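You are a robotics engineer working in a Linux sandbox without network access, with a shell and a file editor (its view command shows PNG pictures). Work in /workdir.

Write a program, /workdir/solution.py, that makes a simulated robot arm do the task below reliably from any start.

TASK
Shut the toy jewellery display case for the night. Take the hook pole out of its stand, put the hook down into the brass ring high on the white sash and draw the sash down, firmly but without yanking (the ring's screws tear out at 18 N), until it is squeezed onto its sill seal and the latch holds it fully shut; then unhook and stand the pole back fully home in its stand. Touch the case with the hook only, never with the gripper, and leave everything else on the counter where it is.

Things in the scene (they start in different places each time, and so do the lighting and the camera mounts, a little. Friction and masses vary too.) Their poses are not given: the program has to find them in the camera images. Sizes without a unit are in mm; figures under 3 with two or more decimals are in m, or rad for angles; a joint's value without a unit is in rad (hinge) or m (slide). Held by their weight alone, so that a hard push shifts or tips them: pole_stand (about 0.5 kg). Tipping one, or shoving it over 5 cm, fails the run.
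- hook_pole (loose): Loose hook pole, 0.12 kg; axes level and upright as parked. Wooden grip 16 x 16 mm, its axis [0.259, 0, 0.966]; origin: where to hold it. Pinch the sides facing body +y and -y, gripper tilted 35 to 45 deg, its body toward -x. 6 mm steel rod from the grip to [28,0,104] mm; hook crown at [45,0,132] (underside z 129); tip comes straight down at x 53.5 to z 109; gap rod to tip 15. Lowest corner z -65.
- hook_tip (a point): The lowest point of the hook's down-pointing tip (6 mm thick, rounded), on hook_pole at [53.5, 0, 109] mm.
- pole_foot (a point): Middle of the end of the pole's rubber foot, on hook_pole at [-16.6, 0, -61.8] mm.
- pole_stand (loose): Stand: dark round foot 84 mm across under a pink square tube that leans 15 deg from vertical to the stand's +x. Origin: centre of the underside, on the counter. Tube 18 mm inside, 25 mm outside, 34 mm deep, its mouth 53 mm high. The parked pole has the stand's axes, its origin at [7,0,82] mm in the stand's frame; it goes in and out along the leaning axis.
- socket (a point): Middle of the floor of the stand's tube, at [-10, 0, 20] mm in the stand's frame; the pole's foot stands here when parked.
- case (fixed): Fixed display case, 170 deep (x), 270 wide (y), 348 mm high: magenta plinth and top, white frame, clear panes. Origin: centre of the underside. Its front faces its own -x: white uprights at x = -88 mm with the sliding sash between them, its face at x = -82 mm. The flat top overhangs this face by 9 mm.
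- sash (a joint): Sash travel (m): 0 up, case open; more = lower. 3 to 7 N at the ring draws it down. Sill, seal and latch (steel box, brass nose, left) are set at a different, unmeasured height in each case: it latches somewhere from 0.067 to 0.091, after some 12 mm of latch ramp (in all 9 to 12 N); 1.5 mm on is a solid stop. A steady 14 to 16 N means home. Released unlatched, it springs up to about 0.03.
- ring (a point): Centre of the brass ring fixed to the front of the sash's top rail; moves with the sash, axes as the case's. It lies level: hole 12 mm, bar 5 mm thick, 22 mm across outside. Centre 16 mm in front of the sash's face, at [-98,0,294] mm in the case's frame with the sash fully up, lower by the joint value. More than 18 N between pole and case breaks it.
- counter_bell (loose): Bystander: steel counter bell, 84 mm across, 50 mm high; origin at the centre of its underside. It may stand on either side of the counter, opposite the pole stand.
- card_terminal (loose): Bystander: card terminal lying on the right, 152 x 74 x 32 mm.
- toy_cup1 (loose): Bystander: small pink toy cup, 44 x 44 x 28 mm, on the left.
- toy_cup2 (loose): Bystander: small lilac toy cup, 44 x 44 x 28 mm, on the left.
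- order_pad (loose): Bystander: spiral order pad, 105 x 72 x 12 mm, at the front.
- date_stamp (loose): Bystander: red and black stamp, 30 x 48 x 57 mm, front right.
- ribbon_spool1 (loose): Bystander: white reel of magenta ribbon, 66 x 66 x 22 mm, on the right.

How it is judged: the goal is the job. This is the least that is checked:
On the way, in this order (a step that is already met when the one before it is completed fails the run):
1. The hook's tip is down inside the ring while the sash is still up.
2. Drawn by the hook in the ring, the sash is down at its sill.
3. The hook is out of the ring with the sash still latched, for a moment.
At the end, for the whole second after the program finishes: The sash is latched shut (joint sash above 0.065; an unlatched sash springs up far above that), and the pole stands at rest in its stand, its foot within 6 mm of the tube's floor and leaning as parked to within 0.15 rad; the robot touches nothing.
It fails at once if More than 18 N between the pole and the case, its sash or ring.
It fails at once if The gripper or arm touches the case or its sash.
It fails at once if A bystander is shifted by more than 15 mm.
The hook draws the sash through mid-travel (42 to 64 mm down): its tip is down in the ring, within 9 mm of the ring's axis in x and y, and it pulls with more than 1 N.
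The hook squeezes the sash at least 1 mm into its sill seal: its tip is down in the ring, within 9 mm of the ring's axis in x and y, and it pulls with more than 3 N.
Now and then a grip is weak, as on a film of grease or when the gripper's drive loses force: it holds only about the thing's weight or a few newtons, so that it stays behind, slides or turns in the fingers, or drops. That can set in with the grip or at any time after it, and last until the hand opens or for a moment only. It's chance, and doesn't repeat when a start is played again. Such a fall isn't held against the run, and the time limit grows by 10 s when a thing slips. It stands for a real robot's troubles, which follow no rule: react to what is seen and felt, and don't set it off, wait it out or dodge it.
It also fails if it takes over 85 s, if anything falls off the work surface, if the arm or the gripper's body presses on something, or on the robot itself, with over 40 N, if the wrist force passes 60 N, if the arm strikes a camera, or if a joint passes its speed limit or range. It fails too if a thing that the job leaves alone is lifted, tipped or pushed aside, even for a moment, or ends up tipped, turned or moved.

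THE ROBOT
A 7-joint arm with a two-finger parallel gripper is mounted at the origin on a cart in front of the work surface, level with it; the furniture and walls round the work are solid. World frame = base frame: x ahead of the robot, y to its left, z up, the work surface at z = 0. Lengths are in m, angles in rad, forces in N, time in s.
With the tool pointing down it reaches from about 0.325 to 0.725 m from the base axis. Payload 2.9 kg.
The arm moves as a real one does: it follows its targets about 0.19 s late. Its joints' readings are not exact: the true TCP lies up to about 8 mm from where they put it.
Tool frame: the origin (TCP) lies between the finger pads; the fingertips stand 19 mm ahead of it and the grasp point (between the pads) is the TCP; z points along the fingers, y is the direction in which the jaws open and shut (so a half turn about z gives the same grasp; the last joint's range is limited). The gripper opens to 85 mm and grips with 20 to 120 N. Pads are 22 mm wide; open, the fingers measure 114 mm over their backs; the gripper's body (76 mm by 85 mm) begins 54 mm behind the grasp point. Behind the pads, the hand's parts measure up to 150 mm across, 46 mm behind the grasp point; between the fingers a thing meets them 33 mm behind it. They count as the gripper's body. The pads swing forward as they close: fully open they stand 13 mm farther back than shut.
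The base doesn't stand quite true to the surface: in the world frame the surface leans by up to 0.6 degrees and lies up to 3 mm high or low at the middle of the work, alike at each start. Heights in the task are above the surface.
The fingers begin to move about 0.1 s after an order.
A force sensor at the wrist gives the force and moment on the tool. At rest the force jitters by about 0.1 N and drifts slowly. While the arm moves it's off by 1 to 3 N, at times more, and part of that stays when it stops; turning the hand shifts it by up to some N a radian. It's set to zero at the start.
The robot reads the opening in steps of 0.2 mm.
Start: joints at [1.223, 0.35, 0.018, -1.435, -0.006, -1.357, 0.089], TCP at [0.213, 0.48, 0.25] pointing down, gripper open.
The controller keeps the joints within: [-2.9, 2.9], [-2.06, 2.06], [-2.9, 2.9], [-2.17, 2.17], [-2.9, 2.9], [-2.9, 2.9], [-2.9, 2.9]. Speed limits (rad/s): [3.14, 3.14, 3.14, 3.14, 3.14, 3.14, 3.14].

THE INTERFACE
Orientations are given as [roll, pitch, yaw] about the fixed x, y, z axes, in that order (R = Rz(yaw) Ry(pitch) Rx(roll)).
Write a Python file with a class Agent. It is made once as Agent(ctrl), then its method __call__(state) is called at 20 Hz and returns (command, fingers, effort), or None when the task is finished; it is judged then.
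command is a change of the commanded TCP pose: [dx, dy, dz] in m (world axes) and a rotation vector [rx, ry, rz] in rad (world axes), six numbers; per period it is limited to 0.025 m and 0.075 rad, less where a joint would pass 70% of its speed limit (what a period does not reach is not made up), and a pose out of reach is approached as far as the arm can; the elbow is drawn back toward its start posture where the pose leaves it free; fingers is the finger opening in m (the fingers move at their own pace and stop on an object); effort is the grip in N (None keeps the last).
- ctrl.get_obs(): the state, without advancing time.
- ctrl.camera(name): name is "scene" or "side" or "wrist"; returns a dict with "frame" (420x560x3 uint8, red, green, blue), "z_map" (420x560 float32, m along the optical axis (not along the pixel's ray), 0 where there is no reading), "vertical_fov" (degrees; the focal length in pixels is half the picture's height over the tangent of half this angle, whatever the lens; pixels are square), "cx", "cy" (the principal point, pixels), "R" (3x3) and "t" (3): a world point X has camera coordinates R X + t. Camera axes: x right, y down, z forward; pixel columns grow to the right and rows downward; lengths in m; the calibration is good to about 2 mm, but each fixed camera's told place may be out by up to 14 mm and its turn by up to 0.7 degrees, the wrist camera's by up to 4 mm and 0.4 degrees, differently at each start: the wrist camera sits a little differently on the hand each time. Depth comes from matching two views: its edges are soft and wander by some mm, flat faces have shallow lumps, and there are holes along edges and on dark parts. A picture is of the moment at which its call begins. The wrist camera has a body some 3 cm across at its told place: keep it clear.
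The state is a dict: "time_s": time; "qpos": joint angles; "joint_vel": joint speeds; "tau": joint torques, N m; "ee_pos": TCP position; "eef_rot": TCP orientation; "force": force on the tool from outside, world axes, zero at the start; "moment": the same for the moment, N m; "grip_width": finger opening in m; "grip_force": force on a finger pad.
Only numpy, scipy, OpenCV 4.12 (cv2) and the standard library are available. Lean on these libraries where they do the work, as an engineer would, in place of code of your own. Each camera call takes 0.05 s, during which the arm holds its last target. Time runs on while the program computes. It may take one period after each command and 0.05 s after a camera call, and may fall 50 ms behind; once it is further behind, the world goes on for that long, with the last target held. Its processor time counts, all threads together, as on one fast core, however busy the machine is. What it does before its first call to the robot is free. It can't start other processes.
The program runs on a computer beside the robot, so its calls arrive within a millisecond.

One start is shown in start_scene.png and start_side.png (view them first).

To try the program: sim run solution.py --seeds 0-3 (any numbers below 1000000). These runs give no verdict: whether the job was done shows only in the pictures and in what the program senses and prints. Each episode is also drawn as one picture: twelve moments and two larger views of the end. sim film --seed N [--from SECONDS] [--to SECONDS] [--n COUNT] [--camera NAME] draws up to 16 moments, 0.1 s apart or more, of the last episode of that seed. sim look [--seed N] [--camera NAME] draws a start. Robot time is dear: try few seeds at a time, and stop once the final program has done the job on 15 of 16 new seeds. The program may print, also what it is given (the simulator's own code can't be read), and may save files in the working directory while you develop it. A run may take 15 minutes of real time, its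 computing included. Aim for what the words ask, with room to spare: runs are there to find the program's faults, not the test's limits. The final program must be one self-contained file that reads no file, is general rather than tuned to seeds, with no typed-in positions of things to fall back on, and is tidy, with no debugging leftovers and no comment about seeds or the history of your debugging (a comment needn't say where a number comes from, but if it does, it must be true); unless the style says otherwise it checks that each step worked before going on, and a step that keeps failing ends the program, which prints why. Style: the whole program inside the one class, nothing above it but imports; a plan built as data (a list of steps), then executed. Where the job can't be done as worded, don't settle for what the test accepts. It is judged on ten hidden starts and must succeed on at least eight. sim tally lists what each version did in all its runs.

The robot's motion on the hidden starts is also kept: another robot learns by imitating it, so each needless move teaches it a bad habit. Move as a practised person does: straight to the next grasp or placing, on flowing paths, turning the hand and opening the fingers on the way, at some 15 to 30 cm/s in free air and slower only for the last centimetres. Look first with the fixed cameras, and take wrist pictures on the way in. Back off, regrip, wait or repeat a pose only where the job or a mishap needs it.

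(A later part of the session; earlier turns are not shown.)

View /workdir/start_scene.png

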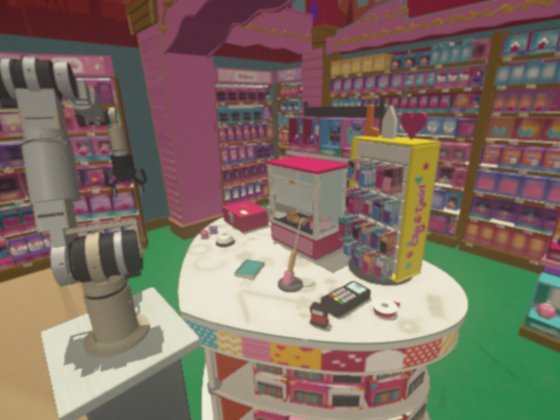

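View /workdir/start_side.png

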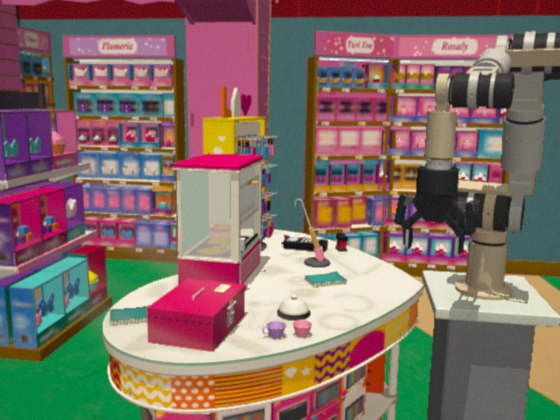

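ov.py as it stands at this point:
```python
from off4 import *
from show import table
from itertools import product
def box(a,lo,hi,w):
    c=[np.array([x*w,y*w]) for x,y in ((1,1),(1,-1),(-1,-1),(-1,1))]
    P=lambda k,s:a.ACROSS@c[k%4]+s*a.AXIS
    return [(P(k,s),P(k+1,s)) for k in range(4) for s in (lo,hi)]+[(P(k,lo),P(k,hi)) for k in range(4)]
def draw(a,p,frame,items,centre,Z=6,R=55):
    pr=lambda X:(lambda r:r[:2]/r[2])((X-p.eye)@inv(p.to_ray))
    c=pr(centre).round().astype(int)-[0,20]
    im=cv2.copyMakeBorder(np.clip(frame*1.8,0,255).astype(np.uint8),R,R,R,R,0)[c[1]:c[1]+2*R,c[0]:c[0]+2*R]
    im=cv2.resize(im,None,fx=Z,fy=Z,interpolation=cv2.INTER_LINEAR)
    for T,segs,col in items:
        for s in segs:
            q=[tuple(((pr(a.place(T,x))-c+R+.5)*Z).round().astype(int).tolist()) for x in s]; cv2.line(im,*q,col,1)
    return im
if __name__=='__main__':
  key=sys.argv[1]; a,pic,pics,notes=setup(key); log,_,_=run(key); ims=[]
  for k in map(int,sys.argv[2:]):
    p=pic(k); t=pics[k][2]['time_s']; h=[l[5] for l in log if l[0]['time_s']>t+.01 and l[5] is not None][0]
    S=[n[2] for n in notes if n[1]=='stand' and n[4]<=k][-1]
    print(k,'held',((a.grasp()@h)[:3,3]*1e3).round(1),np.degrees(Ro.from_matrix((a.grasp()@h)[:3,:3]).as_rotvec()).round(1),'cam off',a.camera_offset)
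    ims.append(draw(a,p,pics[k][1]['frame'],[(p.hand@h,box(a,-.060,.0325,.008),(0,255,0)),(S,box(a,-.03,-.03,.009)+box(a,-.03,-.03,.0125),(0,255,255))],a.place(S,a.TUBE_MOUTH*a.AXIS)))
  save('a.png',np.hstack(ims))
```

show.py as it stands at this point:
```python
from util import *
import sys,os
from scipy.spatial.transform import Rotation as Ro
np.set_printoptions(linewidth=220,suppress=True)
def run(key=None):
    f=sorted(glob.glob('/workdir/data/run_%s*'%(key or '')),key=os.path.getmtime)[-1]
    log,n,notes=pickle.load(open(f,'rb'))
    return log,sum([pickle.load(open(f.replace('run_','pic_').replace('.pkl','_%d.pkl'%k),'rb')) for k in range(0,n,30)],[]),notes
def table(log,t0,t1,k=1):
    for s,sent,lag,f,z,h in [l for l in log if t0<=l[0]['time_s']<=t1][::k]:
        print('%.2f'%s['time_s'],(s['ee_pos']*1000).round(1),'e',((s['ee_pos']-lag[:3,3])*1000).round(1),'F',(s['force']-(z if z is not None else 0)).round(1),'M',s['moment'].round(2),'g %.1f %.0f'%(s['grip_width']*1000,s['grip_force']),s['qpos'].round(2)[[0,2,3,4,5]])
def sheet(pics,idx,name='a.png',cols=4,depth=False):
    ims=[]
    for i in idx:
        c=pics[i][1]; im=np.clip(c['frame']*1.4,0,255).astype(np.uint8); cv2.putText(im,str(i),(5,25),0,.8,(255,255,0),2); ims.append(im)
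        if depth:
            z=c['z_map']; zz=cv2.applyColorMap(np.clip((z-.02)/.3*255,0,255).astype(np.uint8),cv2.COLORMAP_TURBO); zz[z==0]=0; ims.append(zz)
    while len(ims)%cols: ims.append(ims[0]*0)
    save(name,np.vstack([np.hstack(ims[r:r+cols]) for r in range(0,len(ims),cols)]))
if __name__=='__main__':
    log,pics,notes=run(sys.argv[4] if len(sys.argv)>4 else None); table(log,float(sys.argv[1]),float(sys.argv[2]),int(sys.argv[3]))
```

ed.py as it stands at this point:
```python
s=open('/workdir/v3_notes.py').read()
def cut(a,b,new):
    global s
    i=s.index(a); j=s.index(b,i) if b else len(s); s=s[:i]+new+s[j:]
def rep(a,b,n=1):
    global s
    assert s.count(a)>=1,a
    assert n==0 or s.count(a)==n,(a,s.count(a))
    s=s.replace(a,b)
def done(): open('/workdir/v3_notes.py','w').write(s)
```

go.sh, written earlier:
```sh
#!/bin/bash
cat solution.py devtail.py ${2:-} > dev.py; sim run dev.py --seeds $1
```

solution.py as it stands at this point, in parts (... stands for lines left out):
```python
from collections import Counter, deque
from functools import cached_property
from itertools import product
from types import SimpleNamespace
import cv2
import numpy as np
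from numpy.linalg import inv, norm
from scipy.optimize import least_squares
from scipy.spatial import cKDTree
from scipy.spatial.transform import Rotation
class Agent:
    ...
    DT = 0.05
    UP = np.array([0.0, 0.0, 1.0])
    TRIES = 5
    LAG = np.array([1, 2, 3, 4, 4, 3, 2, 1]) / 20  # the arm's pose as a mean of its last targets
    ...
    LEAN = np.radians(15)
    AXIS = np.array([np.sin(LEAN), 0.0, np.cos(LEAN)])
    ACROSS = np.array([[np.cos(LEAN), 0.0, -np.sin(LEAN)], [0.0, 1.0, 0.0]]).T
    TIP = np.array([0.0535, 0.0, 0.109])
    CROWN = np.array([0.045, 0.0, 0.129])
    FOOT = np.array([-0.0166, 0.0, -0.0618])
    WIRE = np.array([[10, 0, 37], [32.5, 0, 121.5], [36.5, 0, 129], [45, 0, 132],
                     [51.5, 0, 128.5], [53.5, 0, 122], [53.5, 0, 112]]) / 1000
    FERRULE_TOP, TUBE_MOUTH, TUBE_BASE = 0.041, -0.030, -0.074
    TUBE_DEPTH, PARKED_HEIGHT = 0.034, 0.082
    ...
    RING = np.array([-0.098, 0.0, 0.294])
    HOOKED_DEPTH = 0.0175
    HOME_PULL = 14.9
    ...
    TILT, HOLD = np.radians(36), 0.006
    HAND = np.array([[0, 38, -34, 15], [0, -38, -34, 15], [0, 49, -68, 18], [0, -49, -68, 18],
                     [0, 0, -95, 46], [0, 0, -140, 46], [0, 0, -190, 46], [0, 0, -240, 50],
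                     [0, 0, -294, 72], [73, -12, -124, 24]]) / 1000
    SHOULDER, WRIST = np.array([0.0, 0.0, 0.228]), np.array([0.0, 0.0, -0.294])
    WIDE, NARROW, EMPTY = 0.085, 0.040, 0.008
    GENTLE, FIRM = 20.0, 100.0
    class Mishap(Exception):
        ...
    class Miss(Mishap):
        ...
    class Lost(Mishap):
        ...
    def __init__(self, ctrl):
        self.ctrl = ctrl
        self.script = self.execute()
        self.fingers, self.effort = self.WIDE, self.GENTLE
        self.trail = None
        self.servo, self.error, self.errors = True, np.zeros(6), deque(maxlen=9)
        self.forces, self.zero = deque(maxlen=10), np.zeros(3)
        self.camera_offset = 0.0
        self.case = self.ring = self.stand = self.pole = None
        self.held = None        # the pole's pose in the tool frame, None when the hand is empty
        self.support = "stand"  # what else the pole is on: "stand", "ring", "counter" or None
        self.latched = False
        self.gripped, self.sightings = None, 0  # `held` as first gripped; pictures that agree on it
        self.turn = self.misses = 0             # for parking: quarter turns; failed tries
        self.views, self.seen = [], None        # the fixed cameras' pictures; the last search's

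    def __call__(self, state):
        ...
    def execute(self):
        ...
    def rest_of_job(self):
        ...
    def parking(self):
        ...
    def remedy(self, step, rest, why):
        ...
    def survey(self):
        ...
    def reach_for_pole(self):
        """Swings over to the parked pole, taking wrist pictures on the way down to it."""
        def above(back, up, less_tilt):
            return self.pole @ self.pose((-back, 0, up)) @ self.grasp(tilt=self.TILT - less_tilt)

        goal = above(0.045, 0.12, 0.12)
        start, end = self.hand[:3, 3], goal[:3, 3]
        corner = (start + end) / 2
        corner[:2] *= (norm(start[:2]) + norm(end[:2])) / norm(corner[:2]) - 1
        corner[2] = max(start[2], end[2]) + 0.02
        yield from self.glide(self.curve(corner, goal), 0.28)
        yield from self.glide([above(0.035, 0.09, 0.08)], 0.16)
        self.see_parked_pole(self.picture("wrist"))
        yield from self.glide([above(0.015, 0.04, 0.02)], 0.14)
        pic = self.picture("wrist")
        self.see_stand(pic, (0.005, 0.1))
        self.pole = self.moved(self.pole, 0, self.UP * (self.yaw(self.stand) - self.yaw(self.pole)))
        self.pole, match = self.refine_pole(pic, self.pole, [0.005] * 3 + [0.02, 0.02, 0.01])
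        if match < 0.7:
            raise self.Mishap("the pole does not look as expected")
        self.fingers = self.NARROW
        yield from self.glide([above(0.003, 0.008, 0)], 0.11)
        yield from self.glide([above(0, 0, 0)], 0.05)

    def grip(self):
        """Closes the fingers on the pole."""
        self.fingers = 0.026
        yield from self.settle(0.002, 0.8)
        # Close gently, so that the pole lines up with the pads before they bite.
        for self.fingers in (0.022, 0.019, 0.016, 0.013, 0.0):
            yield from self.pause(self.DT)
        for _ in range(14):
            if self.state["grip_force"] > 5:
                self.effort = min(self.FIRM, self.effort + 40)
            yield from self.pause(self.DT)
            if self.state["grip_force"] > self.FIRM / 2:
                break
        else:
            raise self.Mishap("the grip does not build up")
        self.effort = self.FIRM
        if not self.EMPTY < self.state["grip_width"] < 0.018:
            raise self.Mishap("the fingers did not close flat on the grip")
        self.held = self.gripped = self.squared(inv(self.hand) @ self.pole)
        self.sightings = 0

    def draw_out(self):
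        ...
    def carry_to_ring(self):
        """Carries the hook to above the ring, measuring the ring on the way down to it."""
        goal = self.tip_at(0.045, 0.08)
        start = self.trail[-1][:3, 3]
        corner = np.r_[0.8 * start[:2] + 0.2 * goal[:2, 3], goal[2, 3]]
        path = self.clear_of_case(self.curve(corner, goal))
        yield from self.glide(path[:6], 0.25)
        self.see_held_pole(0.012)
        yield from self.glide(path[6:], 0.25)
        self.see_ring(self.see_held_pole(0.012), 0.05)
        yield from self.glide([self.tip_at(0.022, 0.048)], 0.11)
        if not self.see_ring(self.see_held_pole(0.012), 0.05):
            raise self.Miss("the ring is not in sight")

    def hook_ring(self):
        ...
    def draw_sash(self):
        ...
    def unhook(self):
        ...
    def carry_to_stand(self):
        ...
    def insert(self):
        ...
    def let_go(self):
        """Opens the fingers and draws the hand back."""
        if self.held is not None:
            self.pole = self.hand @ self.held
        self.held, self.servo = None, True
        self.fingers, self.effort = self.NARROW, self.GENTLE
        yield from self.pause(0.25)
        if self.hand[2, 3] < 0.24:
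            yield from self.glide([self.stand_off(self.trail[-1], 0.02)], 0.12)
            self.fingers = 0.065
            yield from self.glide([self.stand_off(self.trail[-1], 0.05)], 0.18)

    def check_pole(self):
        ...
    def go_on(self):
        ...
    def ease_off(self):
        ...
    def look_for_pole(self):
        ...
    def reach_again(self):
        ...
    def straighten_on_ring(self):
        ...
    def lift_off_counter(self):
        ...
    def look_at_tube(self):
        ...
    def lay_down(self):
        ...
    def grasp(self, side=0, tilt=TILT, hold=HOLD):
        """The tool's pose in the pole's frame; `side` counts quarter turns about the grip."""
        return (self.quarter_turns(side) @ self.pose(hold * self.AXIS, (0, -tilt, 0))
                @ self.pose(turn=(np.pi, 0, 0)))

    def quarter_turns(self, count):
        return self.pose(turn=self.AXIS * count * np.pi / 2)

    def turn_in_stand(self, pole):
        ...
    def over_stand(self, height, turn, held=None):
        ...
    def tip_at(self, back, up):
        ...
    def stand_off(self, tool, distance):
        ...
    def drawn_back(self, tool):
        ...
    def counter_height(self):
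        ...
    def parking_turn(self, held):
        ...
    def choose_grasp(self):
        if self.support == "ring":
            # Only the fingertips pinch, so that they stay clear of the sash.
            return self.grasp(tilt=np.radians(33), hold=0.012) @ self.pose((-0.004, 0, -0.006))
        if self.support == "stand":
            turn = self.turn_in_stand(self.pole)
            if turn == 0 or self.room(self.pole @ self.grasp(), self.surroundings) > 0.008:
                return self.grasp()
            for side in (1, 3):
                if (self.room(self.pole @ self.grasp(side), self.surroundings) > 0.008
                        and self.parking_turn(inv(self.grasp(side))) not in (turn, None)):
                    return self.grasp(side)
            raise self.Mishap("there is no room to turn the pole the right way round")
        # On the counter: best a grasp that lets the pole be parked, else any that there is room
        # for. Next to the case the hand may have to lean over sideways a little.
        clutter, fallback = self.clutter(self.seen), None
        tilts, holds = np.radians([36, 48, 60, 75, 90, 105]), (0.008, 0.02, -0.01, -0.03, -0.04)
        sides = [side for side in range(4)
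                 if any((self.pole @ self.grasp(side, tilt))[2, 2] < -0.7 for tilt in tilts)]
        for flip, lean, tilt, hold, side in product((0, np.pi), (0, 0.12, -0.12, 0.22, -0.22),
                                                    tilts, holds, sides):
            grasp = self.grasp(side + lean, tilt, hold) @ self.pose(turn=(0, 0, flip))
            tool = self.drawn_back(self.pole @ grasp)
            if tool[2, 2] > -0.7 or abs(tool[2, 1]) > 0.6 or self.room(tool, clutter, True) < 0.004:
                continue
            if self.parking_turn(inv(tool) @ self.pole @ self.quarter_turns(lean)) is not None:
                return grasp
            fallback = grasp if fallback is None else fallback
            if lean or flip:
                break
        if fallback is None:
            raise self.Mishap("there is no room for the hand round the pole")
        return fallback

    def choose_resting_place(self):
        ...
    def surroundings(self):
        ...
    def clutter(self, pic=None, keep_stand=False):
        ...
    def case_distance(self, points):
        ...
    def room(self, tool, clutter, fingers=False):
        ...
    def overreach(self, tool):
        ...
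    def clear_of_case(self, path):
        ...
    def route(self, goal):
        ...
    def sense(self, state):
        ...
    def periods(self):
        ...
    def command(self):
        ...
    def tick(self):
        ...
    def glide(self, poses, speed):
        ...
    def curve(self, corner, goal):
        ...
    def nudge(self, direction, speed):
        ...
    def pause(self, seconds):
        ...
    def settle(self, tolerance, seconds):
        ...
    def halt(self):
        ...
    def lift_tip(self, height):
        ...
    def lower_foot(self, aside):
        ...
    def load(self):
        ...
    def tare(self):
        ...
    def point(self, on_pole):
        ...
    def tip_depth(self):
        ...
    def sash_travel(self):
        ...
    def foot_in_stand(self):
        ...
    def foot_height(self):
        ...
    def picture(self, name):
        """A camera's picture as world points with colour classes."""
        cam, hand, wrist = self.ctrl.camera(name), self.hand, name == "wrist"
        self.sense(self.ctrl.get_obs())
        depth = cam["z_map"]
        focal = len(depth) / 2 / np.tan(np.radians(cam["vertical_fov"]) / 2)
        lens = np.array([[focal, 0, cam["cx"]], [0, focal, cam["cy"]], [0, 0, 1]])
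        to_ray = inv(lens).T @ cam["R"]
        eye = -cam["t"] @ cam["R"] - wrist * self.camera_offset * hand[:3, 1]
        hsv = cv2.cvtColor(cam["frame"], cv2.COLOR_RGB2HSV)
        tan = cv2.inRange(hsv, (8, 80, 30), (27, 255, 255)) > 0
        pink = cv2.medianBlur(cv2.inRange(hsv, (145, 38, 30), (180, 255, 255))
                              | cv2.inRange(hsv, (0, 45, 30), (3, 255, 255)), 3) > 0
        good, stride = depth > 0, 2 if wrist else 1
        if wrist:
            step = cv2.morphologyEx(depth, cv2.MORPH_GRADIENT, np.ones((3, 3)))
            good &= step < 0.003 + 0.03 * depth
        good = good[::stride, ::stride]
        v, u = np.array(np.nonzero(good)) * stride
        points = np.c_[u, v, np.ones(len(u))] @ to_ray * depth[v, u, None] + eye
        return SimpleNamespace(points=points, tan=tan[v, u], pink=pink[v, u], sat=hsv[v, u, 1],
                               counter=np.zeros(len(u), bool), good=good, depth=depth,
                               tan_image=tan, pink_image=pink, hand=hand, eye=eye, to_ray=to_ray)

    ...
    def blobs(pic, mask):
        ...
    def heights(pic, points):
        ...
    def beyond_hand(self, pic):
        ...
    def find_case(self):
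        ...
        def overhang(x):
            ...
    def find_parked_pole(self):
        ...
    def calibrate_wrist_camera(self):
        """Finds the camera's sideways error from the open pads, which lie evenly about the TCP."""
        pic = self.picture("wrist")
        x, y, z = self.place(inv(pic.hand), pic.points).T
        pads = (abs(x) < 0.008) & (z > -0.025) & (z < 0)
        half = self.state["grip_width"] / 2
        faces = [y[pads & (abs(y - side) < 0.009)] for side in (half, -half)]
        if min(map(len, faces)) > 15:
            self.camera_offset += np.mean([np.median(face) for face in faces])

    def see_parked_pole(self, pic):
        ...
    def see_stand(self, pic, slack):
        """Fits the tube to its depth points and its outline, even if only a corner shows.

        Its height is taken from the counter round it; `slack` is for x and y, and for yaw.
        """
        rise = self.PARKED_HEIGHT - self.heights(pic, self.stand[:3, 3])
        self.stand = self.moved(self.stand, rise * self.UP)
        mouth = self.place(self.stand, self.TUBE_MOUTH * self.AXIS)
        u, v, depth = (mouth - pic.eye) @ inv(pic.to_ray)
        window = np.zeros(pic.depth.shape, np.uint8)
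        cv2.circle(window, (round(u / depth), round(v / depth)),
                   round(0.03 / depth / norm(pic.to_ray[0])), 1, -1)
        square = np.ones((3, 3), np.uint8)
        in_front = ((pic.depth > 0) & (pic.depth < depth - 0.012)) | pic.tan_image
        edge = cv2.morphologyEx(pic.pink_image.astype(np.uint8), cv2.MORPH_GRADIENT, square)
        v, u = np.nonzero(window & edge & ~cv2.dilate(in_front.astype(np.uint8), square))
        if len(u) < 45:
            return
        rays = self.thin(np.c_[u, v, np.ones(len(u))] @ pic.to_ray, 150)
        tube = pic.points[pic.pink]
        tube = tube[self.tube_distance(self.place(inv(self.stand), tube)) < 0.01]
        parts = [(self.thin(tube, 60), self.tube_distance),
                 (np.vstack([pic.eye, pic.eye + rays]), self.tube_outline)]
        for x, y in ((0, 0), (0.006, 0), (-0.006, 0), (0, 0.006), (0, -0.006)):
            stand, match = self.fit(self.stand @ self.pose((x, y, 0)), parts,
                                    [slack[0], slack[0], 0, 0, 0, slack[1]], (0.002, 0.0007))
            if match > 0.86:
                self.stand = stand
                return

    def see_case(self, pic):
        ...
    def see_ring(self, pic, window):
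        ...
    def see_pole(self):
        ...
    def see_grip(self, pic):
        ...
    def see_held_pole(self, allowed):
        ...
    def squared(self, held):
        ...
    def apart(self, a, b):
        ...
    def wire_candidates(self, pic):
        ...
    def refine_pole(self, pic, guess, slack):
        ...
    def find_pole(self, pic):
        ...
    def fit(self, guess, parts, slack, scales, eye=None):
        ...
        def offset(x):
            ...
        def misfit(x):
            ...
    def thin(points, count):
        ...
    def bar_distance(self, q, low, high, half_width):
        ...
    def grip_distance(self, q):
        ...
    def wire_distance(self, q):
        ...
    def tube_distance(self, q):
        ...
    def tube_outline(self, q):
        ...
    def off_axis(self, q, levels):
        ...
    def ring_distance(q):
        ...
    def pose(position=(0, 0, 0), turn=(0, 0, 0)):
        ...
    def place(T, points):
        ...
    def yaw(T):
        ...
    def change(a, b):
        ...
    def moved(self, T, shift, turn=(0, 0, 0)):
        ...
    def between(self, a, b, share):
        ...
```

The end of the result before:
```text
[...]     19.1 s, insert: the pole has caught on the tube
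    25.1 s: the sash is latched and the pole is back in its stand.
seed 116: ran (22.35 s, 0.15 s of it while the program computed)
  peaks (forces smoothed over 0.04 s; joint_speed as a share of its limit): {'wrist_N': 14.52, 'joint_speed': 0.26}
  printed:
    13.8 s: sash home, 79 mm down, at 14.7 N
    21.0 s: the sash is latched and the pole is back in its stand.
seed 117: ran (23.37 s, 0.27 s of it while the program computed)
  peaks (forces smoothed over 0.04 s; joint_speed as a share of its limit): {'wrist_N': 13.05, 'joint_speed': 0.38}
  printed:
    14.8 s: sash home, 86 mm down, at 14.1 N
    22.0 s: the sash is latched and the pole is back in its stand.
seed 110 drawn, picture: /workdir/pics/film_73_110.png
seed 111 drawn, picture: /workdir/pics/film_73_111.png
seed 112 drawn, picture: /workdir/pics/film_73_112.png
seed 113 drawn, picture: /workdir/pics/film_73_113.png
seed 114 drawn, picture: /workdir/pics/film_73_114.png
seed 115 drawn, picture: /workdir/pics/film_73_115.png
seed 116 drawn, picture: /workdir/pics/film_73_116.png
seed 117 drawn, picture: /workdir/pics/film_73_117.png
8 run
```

```bash
cd /workdir && sed -i 's/VERB=False/VERB=True/' devtail.py; ./go.sh 113,115 | cut -c1-150
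```

```text
seed 113: ran (25.62 s, 0.17 s of it while the program computed)
  peaks (forces smoothed over 0.04 s; joint_speed as a share of its limit): {'wrist_N': 12.91, 'joint_speed': 0.52}
  printed:
    0.25 case [685.   22.2   0. ] [0.  0.  0.4] 0 pic 2 cpu 7
    0.25 pole [ 501.3 -152.    82. ] [0. 0. 0.] 0 pic 2 cpu 11
    3.10 rough [ 506.1 -147.3   88. ] [0.2 3.8 2.8] 0.97 pic 3 cpu 63
    3.50 stand [ 502.1 -149.3   88.1] [0.  0.  3.4] [  0.99 281.   133.  ] pic 4 cpu 35
    3.50 parked [ 506.  -148.8   88.2] [-0.3  3.9  3.4] 0.99 pic 4 cpu 51
    5.20 held [-2.3 -0.   0.3] [-0.   0.2  0. ] [0.96 0.86 1.  ] pic 5 cpu 31
    6.30 ring [610.1  12.3 284. ] [0.  0.  0.4] [  1. 188.] pic 7 cpu 35
    6.90 ring [609.8  12.6 283.9] [0.  0.  0.4] [  1. 224.] pic 8 cpu 34
    8.10 tip [0.4 0.9 1. ] [-0.1 -0.1  0.2] 0 pic 9 cpu 53
    8.15 tip [ 0.2  1.  -0.6] [-0.1 -0.   0.2] 0 pic 9 cpu 56
    8.95 bearing 0.0184
    13.15 home 0.0738 pull 14.1
    13.2 s: sash home, 74 mm down, at 14.1 N
    14.30 ring points 625 tip -0.0286
    17.25 touch 0.0340
    18.0 s, insert: the pole has caught on the tube
    19.25 stand [ 500.6 -146.5   88.5] [0.  0.  2.8] [  1. 313. 310.] pic 20 cpu 63
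    22.00 foot [ 0.3  0.6 -0.1] [0. 0. 0.] 0 pic 23 cpu 104
    23.15 touch 0.0001
    24.20 case [710.8  13.3   0. ] [0.  0.  1.8] 0.99 pic 24 cpu 11
    24.20 search [ 504.1 -147.6   88.7] [-1.1  3.9  4. ] 0.67 pic 24 cpu 119
    24.20 found [ 504.1 -147.8   88.7] [-0.7  3.9  5.3] 0 pic 24 cpu 139
    24.20 foot [-0.7 -3.1  1.6] [0. 0. 0.] 0 pic 24 cpu 139
    24.2 s: the sash is latched and the pole is back in its stand.
    saved ec4e77
seed 115: ran (22.37 s, 0.22 s of it while the program computed)
  peaks (forces smoothed over 0.04 s; joint_speed as a share of its limit): {'wrist_N': 13.67, 'joint_speed': 0.27}
  printed:
    0.20 case [731.7  52.1   0. ] [0.  0.  6.5] 0 pic 2 cpu 7
    0.20 pole [ 471.2 -213.7   82. ] [0. 0. 0.] 0 pic 2 cpu 7
    3.30 rough [ 479.1 -204.5   84.3] [-0.7  3.6 -9.9] 1.0 pic 3 cpu 47
    3.75 stand [ 475.7 -203.8   84.6] [ 0.   0.  -9.1] [  0.99 282.   166.  ] pic 4 cpu 35
    3.75 parked [ 479.  -205.1   84.5] [-0.4  3.6 -9.1] 1.0 pic 4 cpu 63
    5.45 held [-0.7 -0.  -0. ] [-0. -0.  0.] [0.99 1.13 1.  ] pic 5 cpu 27
    6.80 ring [642.5  47.9 285.4] [0.  0.  6.5] [  0.99 166.  ] pic 7 cpu 35
    7.30 ring [642.1  47.8 284.5] [0.  0.  6.5] [  1. 214.] pic 8 cpu 39
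    8.75 tip [-0.2  0.9  0.2] [-0.1  0.   0.1] 0 pic 9 cpu 62
    9.60 bearing 0.0190
    13.75 home 0.0731 pull 14.3
    13.8 s: sash home, 73 mm down, at 14.3 N
    14.90 ring points 679 tip -0.0272
    17.35 stand [ 476.2 -206.2   84.5] [ 0.  0. -9.] [ 0.73 51.    5.  ] pic 20 cpu 55
    17.35 stand [ 476.7 -206.2   84.5] [ 0.   0.  -9.1] [ 0.75 51.    5.  ] pic 20 cpu 83
    17.35 stand [ 467.5 -205.1   84.5] [ 0.  0. -9.] [ 0.61 51.    5.  ] pic 20 cpu 99
    17.35 stand [ 476.  -199.1   84.5] [ 0.  0. -9.] [ 1. 51.  5.] pic 20 cpu 111
    18.67 foot [ 0.2  0.1 -0.1] [0. 0. 0.] 0 pic 20 cpu 176
    18.72 foot [ 0.2  0.  -0. ] [0. 0. 0.] 0 pic 20 cpu 179
    19.87 touch -0.0003
    20.92 case [742.3  59.2   0. ] [0.  0.  5.6] 0.99 pic 21 cpu 15
    20.92 search [ 480.9 -197.4   84.6] [  0.    3.6 -11.1] 0.76 pic 21 cpu 171
    20.92 found [ 480.7 -198.1   84.6] [ -0.1   3.6 -10.4] 0 pic 21 cpu 187
    20.92 foot [0.7 2.2 1.3] [0. 0. 0.] 0 pic 21 cpu 187
    20.9 s: the sash is latched and the pole is back in its stand.
    weak drive 5.1 9.45 83
    saved 4fce50
seed 113 drawn, picture: /workdir/pics/film_75_113.png
seed 115 drawn, picture: /workdir/pics/film_75_115.png
2 run
```

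```bash
cd /workdir && python3 - <<'EOF'
from ov import *
ims=[]
for key,ks in (('ec4e',(17,19,21,23)),('4fce',(18,19,20,20))):
  a,pic,pics,notes=setup(key); log,_,_=run(key)
  for k in ks:
    p=pic(k); t=pics[k][2]['time_s']; h=[l[5] for l in log if l[0]['time_s']>t+.01 and l[5] is not None][0]
    S=[n[2] for n in notes if n[1]=='stand' and n[4]<=k][-1]
    ims.append(draw(a,p,pics[k][1]['frame'],[(p.hand@h,box(a,-.060,.0325,.008),(0,255,0)),(S,box(a,-.03,-.03,.009)+box(a,-.03,-.03,.0125),(0,255,255))],a.place(S,a.TUBE_MOUTH*a.AXIS),Z=4,R=60))
save('a.png',np.vstack([np.hstack(ims[:4]),np.hstack(ims[4:])]))
for key in ('ec4e','4fce','3754','0f99','f1f1','b16f','cf4a','f31b','6286','7f12','3998','2046','3562'):
  a,pic,pics,notes=setup(key); p=pic(4); print(key,'eye in tool',(a.place(inv(p.hand),p.eye)*1e3).round(1))
EOF
python3 show.py 15.2 17.3 2 ec4e | cut -c1-130; python3 show.py 3.9 5.5 1 ec4e | cut -c1-130
```

View /workdir/a.png

```text
ec4e eye in tool [  73.3  -13.6 -123.5]
4fce eye in tool [  73.3  -13.3 -123.5]
3754 eye in tool [  73.3  -14.4 -123.5]
0f99 eye in tool [  73.3  -14.4 -123.5]
f1f1 eye in tool [  73.3  -13.3 -123.5]
b16f eye in tool [  73.3  -15.3 -123.5]
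cf4a eye in tool [  73.3  -10.9 -123.5]
f31b eye in tool [  73.3  -13.6 -123.5]
6286 eye in tool [  73.3  -10.8 -123.5]
7f12 eye in tool [  73.3  -14.  -123.5]
3998 eye in tool [  73.3  -12.4 -123.5]
2046 eye in tool [  73.3  -14.6 -123.5]
3562 eye in tool [  73.3  -15.  -123.5]
15.20 [520.4 -80.4 169.7] e [-3.5  0.1 -1.9] F [ 0.4 -0.4 -0.3] M [-0.02  0.57 -0.01] g 14.7 97 [ 0.04 -0.18 -2.04  0.36 -0.35]
15.30 [521.7 -98.3 170.8] e [-2.3  1.2  0.8] F [ 0.3 -0.4 -0.3] M [-0.02  0.52 -0.04] g 14.7 97 [-0.04 -0.15 -2.02  0.44 -0.37]
15.40 [ 522.  -116.7  168.6] e [-2.2  1.3  0.9] F [ 0.5 -0.5  0.4] M [-0.05  0.53 -0.01] g 14.7 97 [-0.12 -0.13 -2.    0.5  -0.4 ]
15.50 [ 521.5 -133.5  165.5] e [-2.6 -0.3  0.8] F [ 0.2 -2.1  0.1] M [-0.11  0.54 -0.06] g 14.7 97 [-0.19 -0.11 -1.99  0.55 -0.41]
15.60 [ 521.1 -142.7  161.6] e [-2.4  0.3  0.9] F [ 0.6 -1.   0.4] M [-0.09  0.53 -0.05] g 14.7 97 [-0.23 -0.1  -1.98  0.59 -0.42]
15.70 [ 521.1 -146.   157.2] e [-0.7  1.8  4.1] F [ 0.  -0.9 -0.1] M [-0.11  0.55 -0.06] g 14.7 97 [-0.26 -0.08 -1.98  0.62 -0.42]
15.85 [ 522.9 -147.5  152.1] e [2.3 0.6 3.9] F [ 0.6 -0.4  0.7] M [-0.08  0.48 -0.03] g 14.7 97 [-0.28 -0.07 -1.98  0.65 -0.41]
15.95 [ 521.3 -147.   145.4] e [1.9 1.3 1.5] F [-0.2 -0.2  0.1] M [-0.07  0.56 -0.04] g 14.7 97 [-0.29 -0.06 -1.99  0.67 -0.41]
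16.10 [ 519.4 -146.7  138.6] e [ 1.4  1.6 -0.2] F [ 0.2 -0.3  0.2] M [-0.08  0.57 -0.02] g 14.7 97 [-0.31 -0.04 -2.    0.69 -0.4 ]
16.20 [ 518.8 -146.8  136. ] e [ 1.5  1.6 -0.3] F [ 0.1 -0.2 -0.3] M [-0.05  0.55 -0.03] g 14.7 97 [-0.31 -0.04 -2.    0.7  -0.39]
16.30 [ 518.2 -146.9  134. ] e [1.6 1.5 0.4] F [ 0.2 -0.4 -0.1] M [-0.07  0.54 -0.02] g 14.7 97 [-0.32 -0.03 -2.01  0.71 -0.39]
16.45 [ 517.4 -147.1  131.8] e [ 1.3  1.3 -0.4] F [ 0.1 -0.1 -0.6] M [-0.04  0.55 -0.03] g 14.7 97 [-0.32 -0.03 -2.01  0.72 -0.38]
16.55 [ 517.  -147.2  130.5] e [ 1.1  1.2 -0.5] F [ 0.  -0.1 -0.5] M [-0.05  0.55 -0.03] g 14.7 97 [-0.33 -0.03 -2.01  0.73 -0.38]
16.65 [ 516.5 -147.4  129.3] e [ 0.9  1.  -0.5] F [ 0.   0.1 -0.5] M [-0.06  0.55 -0.02] g 14.7 97 [-0.33 -0.03 -2.01  0.73 -0.38]
16.75 [ 516.2 -147.6  128.6] e [ 0.8  0.9 -0.4] F [-0.1 -0.2 -0.3] M [-0.06  0.55 -0.02] g 14.7 97 [-0.33 -0.02 -2.02  0.73 -0.38]
16.85 [ 515.9 -147.8  128. ] e [ 0.7  0.7 -0.4] F [ 0.1 -0.  -0.3] M [-0.06  0.55 -0.03] g 14.7 97 [-0.33 -0.02 -2.02  0.73 -0.38]
16.95 [ 515.7 -147.9  127.5] e [ 0.6  0.6 -0.4] F [-0.3  0.2 -0.3] M [-0.06  0.55 -0.03] g 14.7 97 [-0.33 -0.02 -2.02  0.73 -0.37]
17.05 [ 515.4 -148.1  127.1] e [ 0.5  0.4 -0.4] F [-0.3 -0.   0.1] M [-0.06  0.54 -0.03] g 14.7 97 [-0.33 -0.02 -2.02  0.73 -0.37]
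17.15 [ 515.4 -148.2  126.8] e [ 0.6  0.3 -0.1] F [-0.1  0.3  1.1] M [-0.03  0.44  0.  ] g 14.7 97 [-0.34 -0.02 -2.02  0.74 -0.37]
17.25 [ 515.5 -148.5  126.6] e [0.9 0.  0.3] F [-0.3  0.4  3.2] M [-0.01  0.28 -0.  ] g 14.7 97 [-0.34 -0.02 -2.02  0.74 -0.37]
3.90 [ 500.7 -152.9  119.6] e [-0.4 -4.5  3.1] F [-0.3  0.   0.5] M [-0.05  0.31 -0.03] g 43.5 0 [-0.11 -0.28 -1.97  0.72 -0.45]
3.95 [ 502.2 -152.7  115.2] e [-0.2 -4.2  3.1] F [-0.8  0.2 -0.1] M [-0.04  0.34 -0.03] g 40.2 0 [-0.12 -0.27 -1.97  0.73 -0.44]
4.00 [ 503.3 -152.6  111. ] e [-0.3 -4.   3. ] F [-0.2  0.2 -0.1] M [-0.03  0.34 -0.01] g 40.0 0 [-0.13 -0.26 -1.97  0.75 -0.43]
4.05 [ 504.3 -152.6  107.3] e [-0.4 -3.9  2.7] F [-0.1  0.4  0.7] M [-0.06  0.34 -0.02] g 40.0 0 [-0.14 -0.25 -1.98  0.76 -0.43]
4.10 [ 505.1 -152.6  103.7] e [-0.5 -3.9  2.1] F [-0.5 -0.   0. ] M [-0.05  0.35 -0.02] g 40.0 0 [-0.15 -0.24 -1.98  0.77 -0.42]
4.15 [ 506.  -151.6  100.6] e [-0.3 -2.9  1.4] F [-0.9 -0.7 -0.3] M [-0.06  0.36 -0.05] g 34.2 0 [-0.16 -0.23 -1.98  0.78 -0.41]
4.20 [ 507.  -149.8   98. ] e [ 0.1 -1.1  0.6] F [-0.1 -0.2  0.6] M [-0.02  0.35 -0.03] g 27.1 0 [-0.16 -0.22 -1.98  0.78 -0.41]
4.25 [ 507.7 -148.6   96. ] e [0.4 0.1 0. ] F [-0.5 -0.4  0.5] M [-0.06  0.35 -0.02] g 26.1 0 [-0.16 -0.22 -1.98  0.79 -0.4 ]
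4.30 [ 508.2 -147.5   94.7] e [ 0.7  1.1 -0.3] F [-0.1 -0.6  0.3] M [-0.07  0.35 -0.02] g 26.1 0 [-0.16 -0.21 -1.98  0.79 -0.4 ]
4.35 [ 508.7 -146.6   93.8] e [ 0.9  2.1 -0.6] F [-0.1 -0.4  0.1] M [-0.06  0.35 -0.02] g 26.1 0 [-0.16 -0.21 -1.98  0.79 -0.4 ]
4.40 [ 509.  -145.8   93.3] e [ 1.2  2.9 -0.7] F [-0.5 -0.2  0.4] M [-0.05  0.35 -0.03] g 26.1 0 [-0.16 -0.21 -1.98  0.79 -0.4 ]
4.45 [ 509.3 -145.2   93.1] e [ 1.4  3.5 -0.9] F [-1.3 -1.1  0.7] M [-0.23  0.37 -0.13] g 22.4 1 [-0.16 -0.21 -1.98  0.79 -0.4 ]
4.50 [ 509.4 -145.1   93. ] e [ 1.5  3.5 -0.8] F [-1.1 -1.   0.3] M [-0.09  0.35 -0.05] g 19.3 0 [-0.16 -0.2  -1.98  0.79 -0.39]
4.55 [ 509.4 -145.4   92.9] e [ 1.5  3.2 -0.9] F [-2.1 -3.7 -0.2] M [-0.39  0.52 -0.16] g 16.4 5 [-0.16 -0.2  -1.98  0.79 -0.39]
4.60 [ 509.5 -145.5   92.9] e [ 1.5  3.2 -1. ] F [-0.9 -2.1  2.4] M [-0.43  0.27 -0.16] g 15.3 58 [-0.16 -0.2  -1.98  0.79 -0.39]
4.65 [ 509.6 -145.4   92.9] e [ 1.7  3.3 -1. ] F [-1.8 -2.   5. ] M [-0.39  0.25 -0.13] g 14.7 97 [-0.16 -0.2  -1.98  0.79 -0.39]
4.70 [ 509.6 -145.4   92.8] e [ 1.7  3.2 -1.3] F [-2.5 -1.9  6.8] M [-0.39  0.25 -0.12] g 14.7 97 [-0.16 -0.2  -1.98  0.79 -0.39]
4.75 [ 509.7 -145.4   92.8] e [ 1.6  3.2 -1.8] F [-2.8 -1.8  8.1] M [-0.36  0.22 -0.1 ] g 14.7 97 [-0.17 -0.2  -1.98  0.79 -0.39]
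4.80 [ 509.6 -145.5   92.8] e [ 1.4  3.2 -2.7] F [-1.8 -2.2  5.4] M [-0.4   0.29 -0.1 ] g 14.7 97 [-0.17 -0.2  -1.98  0.79 -0.39]
4.85 [ 509.3 -145.4   93.2] e [ 0.7  3.2 -4. ] F [ 1.  -2.2 -2.1] M [-0.36  0.37 -0.14] g 14.7 97 [-0.17 -0.2  -1.99  0.79 -0.39]
4.90 [ 509.  -144.4   94.8] e [-0.1  4.2 -4.8] F [-1.2 -0.4 -2.9] M [-0.15  0.61 -0.06] g 14.7 97 [-0.17 -0.19 -1.99  0.79 -0.39]
4.95 [ 509.9 -144.3   98.7] e [ 0.1  4.3 -4.2] F [ 0.5 -0.7 -2.4] M [-0.07  0.52 -0.01] g 14.7 97 [-0.17 -0.19 -1.99  0.79 -0.39]
5.00 [ 511.  -144.3  103.5] e [ 0.4  4.3 -3.3] F [ 0.  -0.5 -1.6] M [-0.06  0.51 -0.01] g 14.7 97 [-0.18 -0.19 -1.99  0.79 -0.4 ]
5.05 [ 511.9 -144.4  108.6] e [ 0.5  4.2 -2.6] F [-0.3 -0.4 -1.4] M [-0.06  0.5  -0.03] g 14.7 97 [-0.18 -0.19 -1.99  0.8  -0.4 ]
5.10 [ 512.5 -144.5  113.5] e [ 0.1  4.1 -2.4] F [-0.8 -0.3 -0.7] M [-0.06  0.5  -0.04] g 14.7 97 [-0.18 -0.19 -1.99  0.8  -0.4 ]
5.15 [ 512.8 -144.3  117.9] e [-1.7  4.2 -7.3] F [-0.5 -0.8 -0.8] M [-0.09  0.52 -0.05] g 14.7 97 [-0.18 -0.19 -1.99  0.8  -0.41]
5.25 [ 514.7 -143.   126.3] e [-0.8  5.4 -3.5] F [ 0.   0.4 -0.8] M [-0.03  0.52  0.01] g 14.7 97 [-0.18 -0.19 -1.98  0.79 -0.42]
5.30 [ 515.9 -143.4  130.6] e [-0.6  5.  -3.5] F [-1.   0.1 -1.5] M [-0.06  0.58 -0.02] g 14.7 97 [-0.18 -0.19 -1.98  0.78 -0.42]
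5.35 [ 517.6 -144.4  135.8] e [ 0.   3.9 -2.5] F [-0.9 -0.  -1.3] M [-0.09  0.52 -0.03] g 14.7 97 [-0.17 -0.2  -1.97  0.77 -0.43]
5.40 [ 518.9 -145.   141. ] e [ 0.5  3.1 -1.8] F [-0.2 -1.1 -1.5] M [-0.09  0.5  -0.05] g 14.7 97 [-0.17 -0.2  -1.97  0.76 -0.43]
5.45 [ 519.1 -144.8  145.9] e [ 0.5  3.  -1.8] F [-0.  -0.4 -1.3] M [-0.08  0.51 -0.03] g 14.7 97 [-0.16 -0.21 -1.96  0.74 -0.44]
5.50 [ 518.1 -144.2  151.1] e [ 0.   2.8 -1.9] F [ 0.3 -0.6 -2.3] M [-0.07  0.53 -0.04] g 14.7 97 [-0.15 -0.22 -1.96  0.72 -0.45]
```

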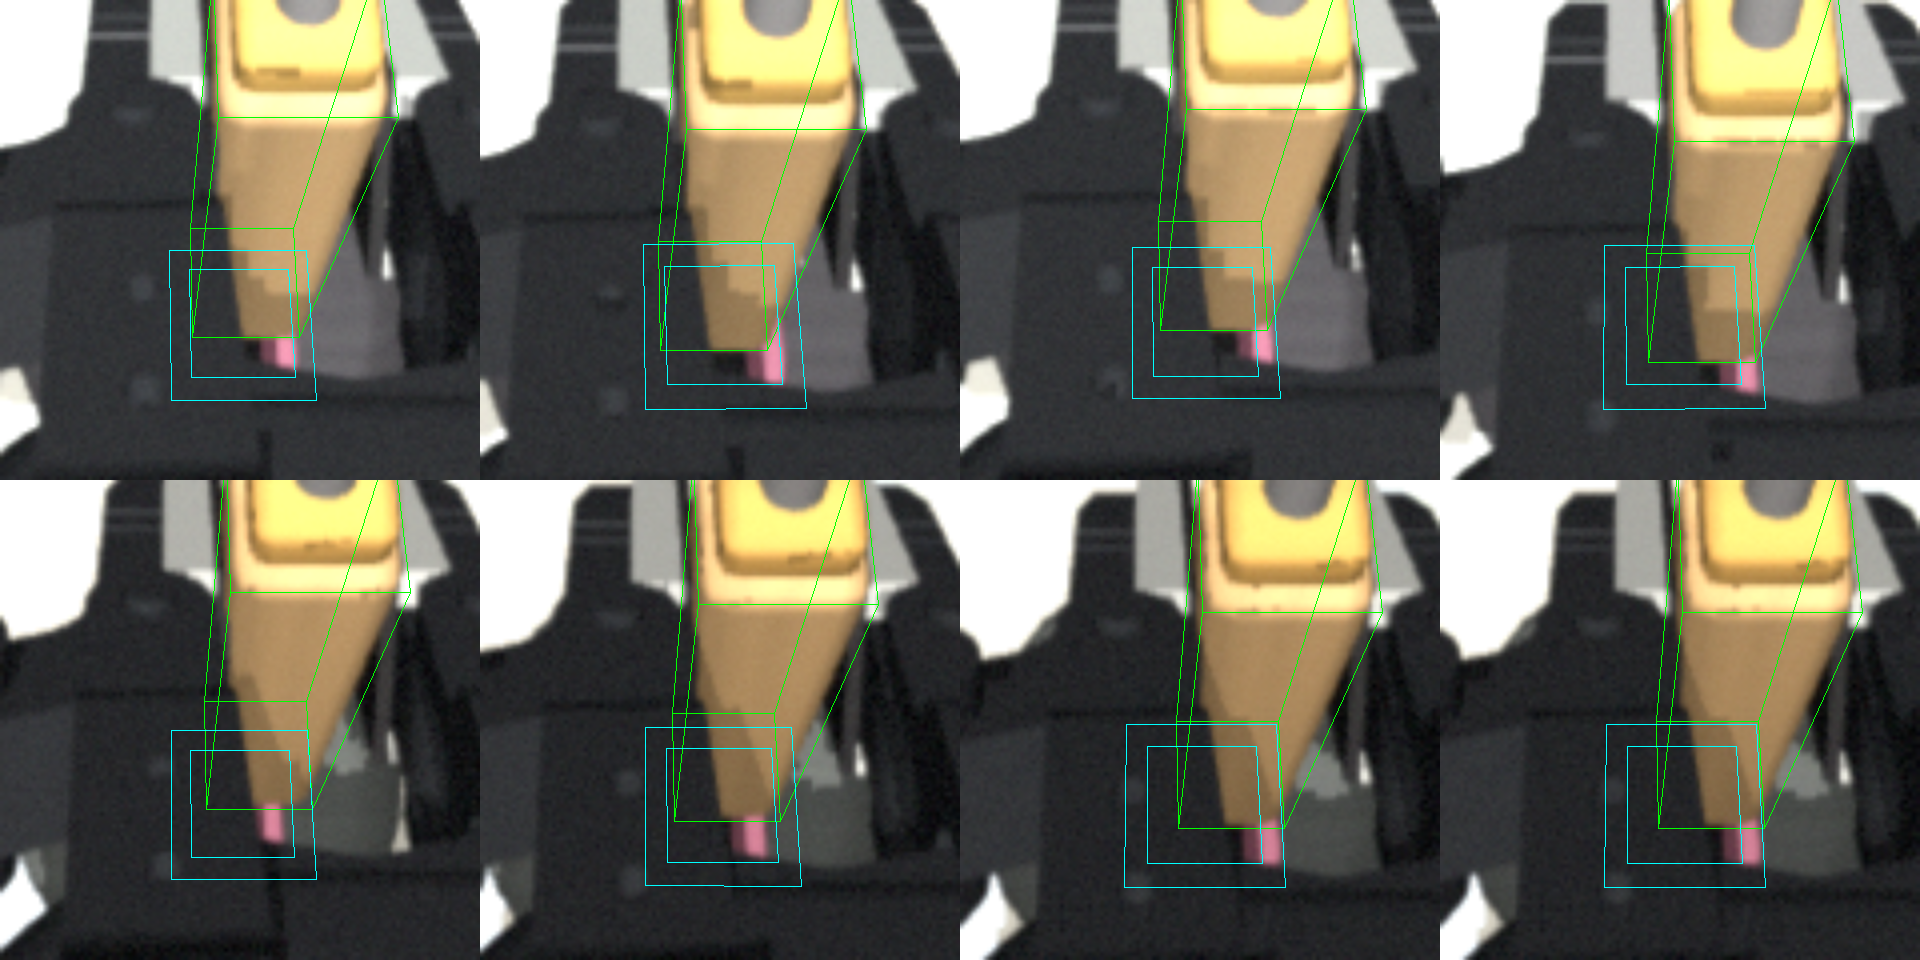

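```bash
cd /workdir && cat > e15.py <<'EOF'
from ed import *
rep('''        """The tool's pose in the pole's frame; `side` counts quarter turns about the grip."""
        return (self.quarter_turns(side) @ self.pose(hold * self.AXIS, (0, -tilt, 0))
                @ self.pose(turn=(np.pi, 0, 0)))
''','''        """The tool's pose in the pole's frame; `side` counts quarter turns about the grip.

        The pole is held a little toward the fingertips, so that the tube shows past the palm.
        """
        pinch = hold * self.AXIS - 0.005 * self.ACROSS[:, 0]
        return (self.quarter_turns(side) @ self.pose(pinch, (0, -tilt, 0))
                @ self.pose(turn=(np.pi, 0, 0)))
''')
rep('''            # Only the fingertips pinch, so that they stay clear of the sash.
            return self.grasp(tilt=np.radians(33), hold=0.012) @ self.pose((-0.004, 0, -0.006))
''','''            return self.grasp(tilt=np.radians(33), hold=0.012)
''')
rep("goal = self.tip_at(0.045, 0.08)","goal = self.tip_at(0.04, 0.08)")
rep("self.tip_at(0.022, 0.048)","self.tip_at(0.017, 0.048)")
rep('''        self.sightings = 0

    def draw_out''','''        self.sightings, self.hand_image = 0, True

    def draw_out''')
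rep('''        self.turn = self.misses = 0 ''','''        self.hand_image = False                 # the pixels that have stayed dark since the grip
        self.turn = self.misses = 0 ''')
rep('''        self.held, self.servo = None, True
''','''        self.held, self.hand_image, self.servo = None, False, True
''')
rep('''tan_image=tan, pink_image=pink, hand=hand, eye=eye, to_ray=to_ray)''','''tan_image=tan, pink_image=pink, dark_image=hsv[..., 2] < 70,
                               hand=hand, eye=eye, to_ray=to_ray)''')
rep('''        pic = self.picture("wrist")
        pole, match = self.refine_pole(pic, pic.hand @ self.held''','''        pic = self.picture("wrist")
        self.hand_image &= pic.dark_image
        pole, match = self.refine_pole(pic, pic.hand @ self.held''')
rep("(pic.depth < depth - 0.012)) | pic.tan_image","(pic.depth < depth - 0.012)) | pic.tan_image | self.hand_image")
rep("if len(u) < 45:","if len(u) < 20:")
done()
EOF
python3 e15.py; cat > ov6.py <<'EOF'
from ov import *
ims=[]
for key,ks in (('ec4e',(17,18,19)),('ec4e',(20,21,22,23)),('4fce',(18,19,20)),('3754',(25,26,27)),('2046',(23,24,25)),('f31b',(23,24,25)),('b16f',(21,22,23)),('f1f1',(18,19,20))):
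    a,pic,pics,notes=setup(key); out=[]; s0=a.stand
    a.note=lambda n,T=None,s=0: out.append((((T-s0)[:2,3]*1e3).round(1).tolist(),np.round(s,2).tolist())) if n=='stand' else 0
    a.hand_image=True
    for k in range(ks[0]-7,ks[0]): a.hand_image&=pic(k).dark_image
    for k in ks:
        p=pic(k); a.hand_image&=p.dark_image; a.see_stand(p,(.003,.01))
    S=a.stand; print(key,out)
    f=pics[k][1]['frame'].copy(); f[a.hand_image]=f[a.hand_image]*[1,1,0]+[0,0,70]
    ims.append(draw(a,p,f,[(S,box(a,-.03,-.03,.009)+box(a,-.074,-.03,.0125),(0,255,255))],a.place(S,a.TUBE_MOUTH*a.AXIS-[0,0,.02]),Z=5,R=50))
save('a.png',np.vstack([np.hstack(ims[:4]),np.hstack(ims[4:])]))
EOF
python3 ov6.py
```

View /workdir/a.png

```text
ec4e [([-0.7, 2.4], [0.97, 28.0, 4.0]), ([-0.4, 2.5], [1.0, 40.0, 9.0])]
ec4e [([-1.5, 2.8], [1.0, 313.0, 310.0]), ([-1.5, 3.0], [1.0, 25.0, 4.0]), ([-3.4, 2.9], [1.0, 29.0, 3.0]), ([-3.5, 3.0], [1.0, 22.0, 4.0])]
4fce [([1.7, -2.5], [0.89, 42.0, 5.0])]
3754 [([0.2, 3.2], [0.99, 58.0, 10.0]), ([0.5, 3.3], [0.99, 106.0, 24.0]), ([0.6, 3.1], [1.0, 131.0, 38.0])]
2046 [([1.1, 2.1], [1.0, 53.0, 8.0]), ([0.5, 2.3], [0.99, 114.0, 36.0]), ([0.5, 2.2], [0.99, 131.0, 53.0])]
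f31b [([-0.5, 2.5], [1.0, 59.0, 13.0]), ([-0.9, 2.3], [1.0, 111.0, 28.0]), ([-0.7, 2.1], [1.0, 153.0, 59.0])]
b16f [([-2.1, 0.0], [0.99, 101.0, 25.0]), ([-2.2, 0.1], [0.99, 169.0, 52.0]), ([-2.6, -0.2], [0.99, 172.0, 65.0])]
Traceback (most recent call last):
  File "/workdir/ov6.py", line 7, in <module>
    for k in range(ks[0]-7,ks[0]): a.hand_image&=pic(k).dark_image
                                                 ~~~^^^
  File "/workdir/off4.py", line 10, in pic
    c.d={'wrist':pics[k][1],'st':pics[k][2]}; a.sense(pics[k][2]); return a.picture('wrist')
                 ~~~~^^^
IndexError: list index out of range
```

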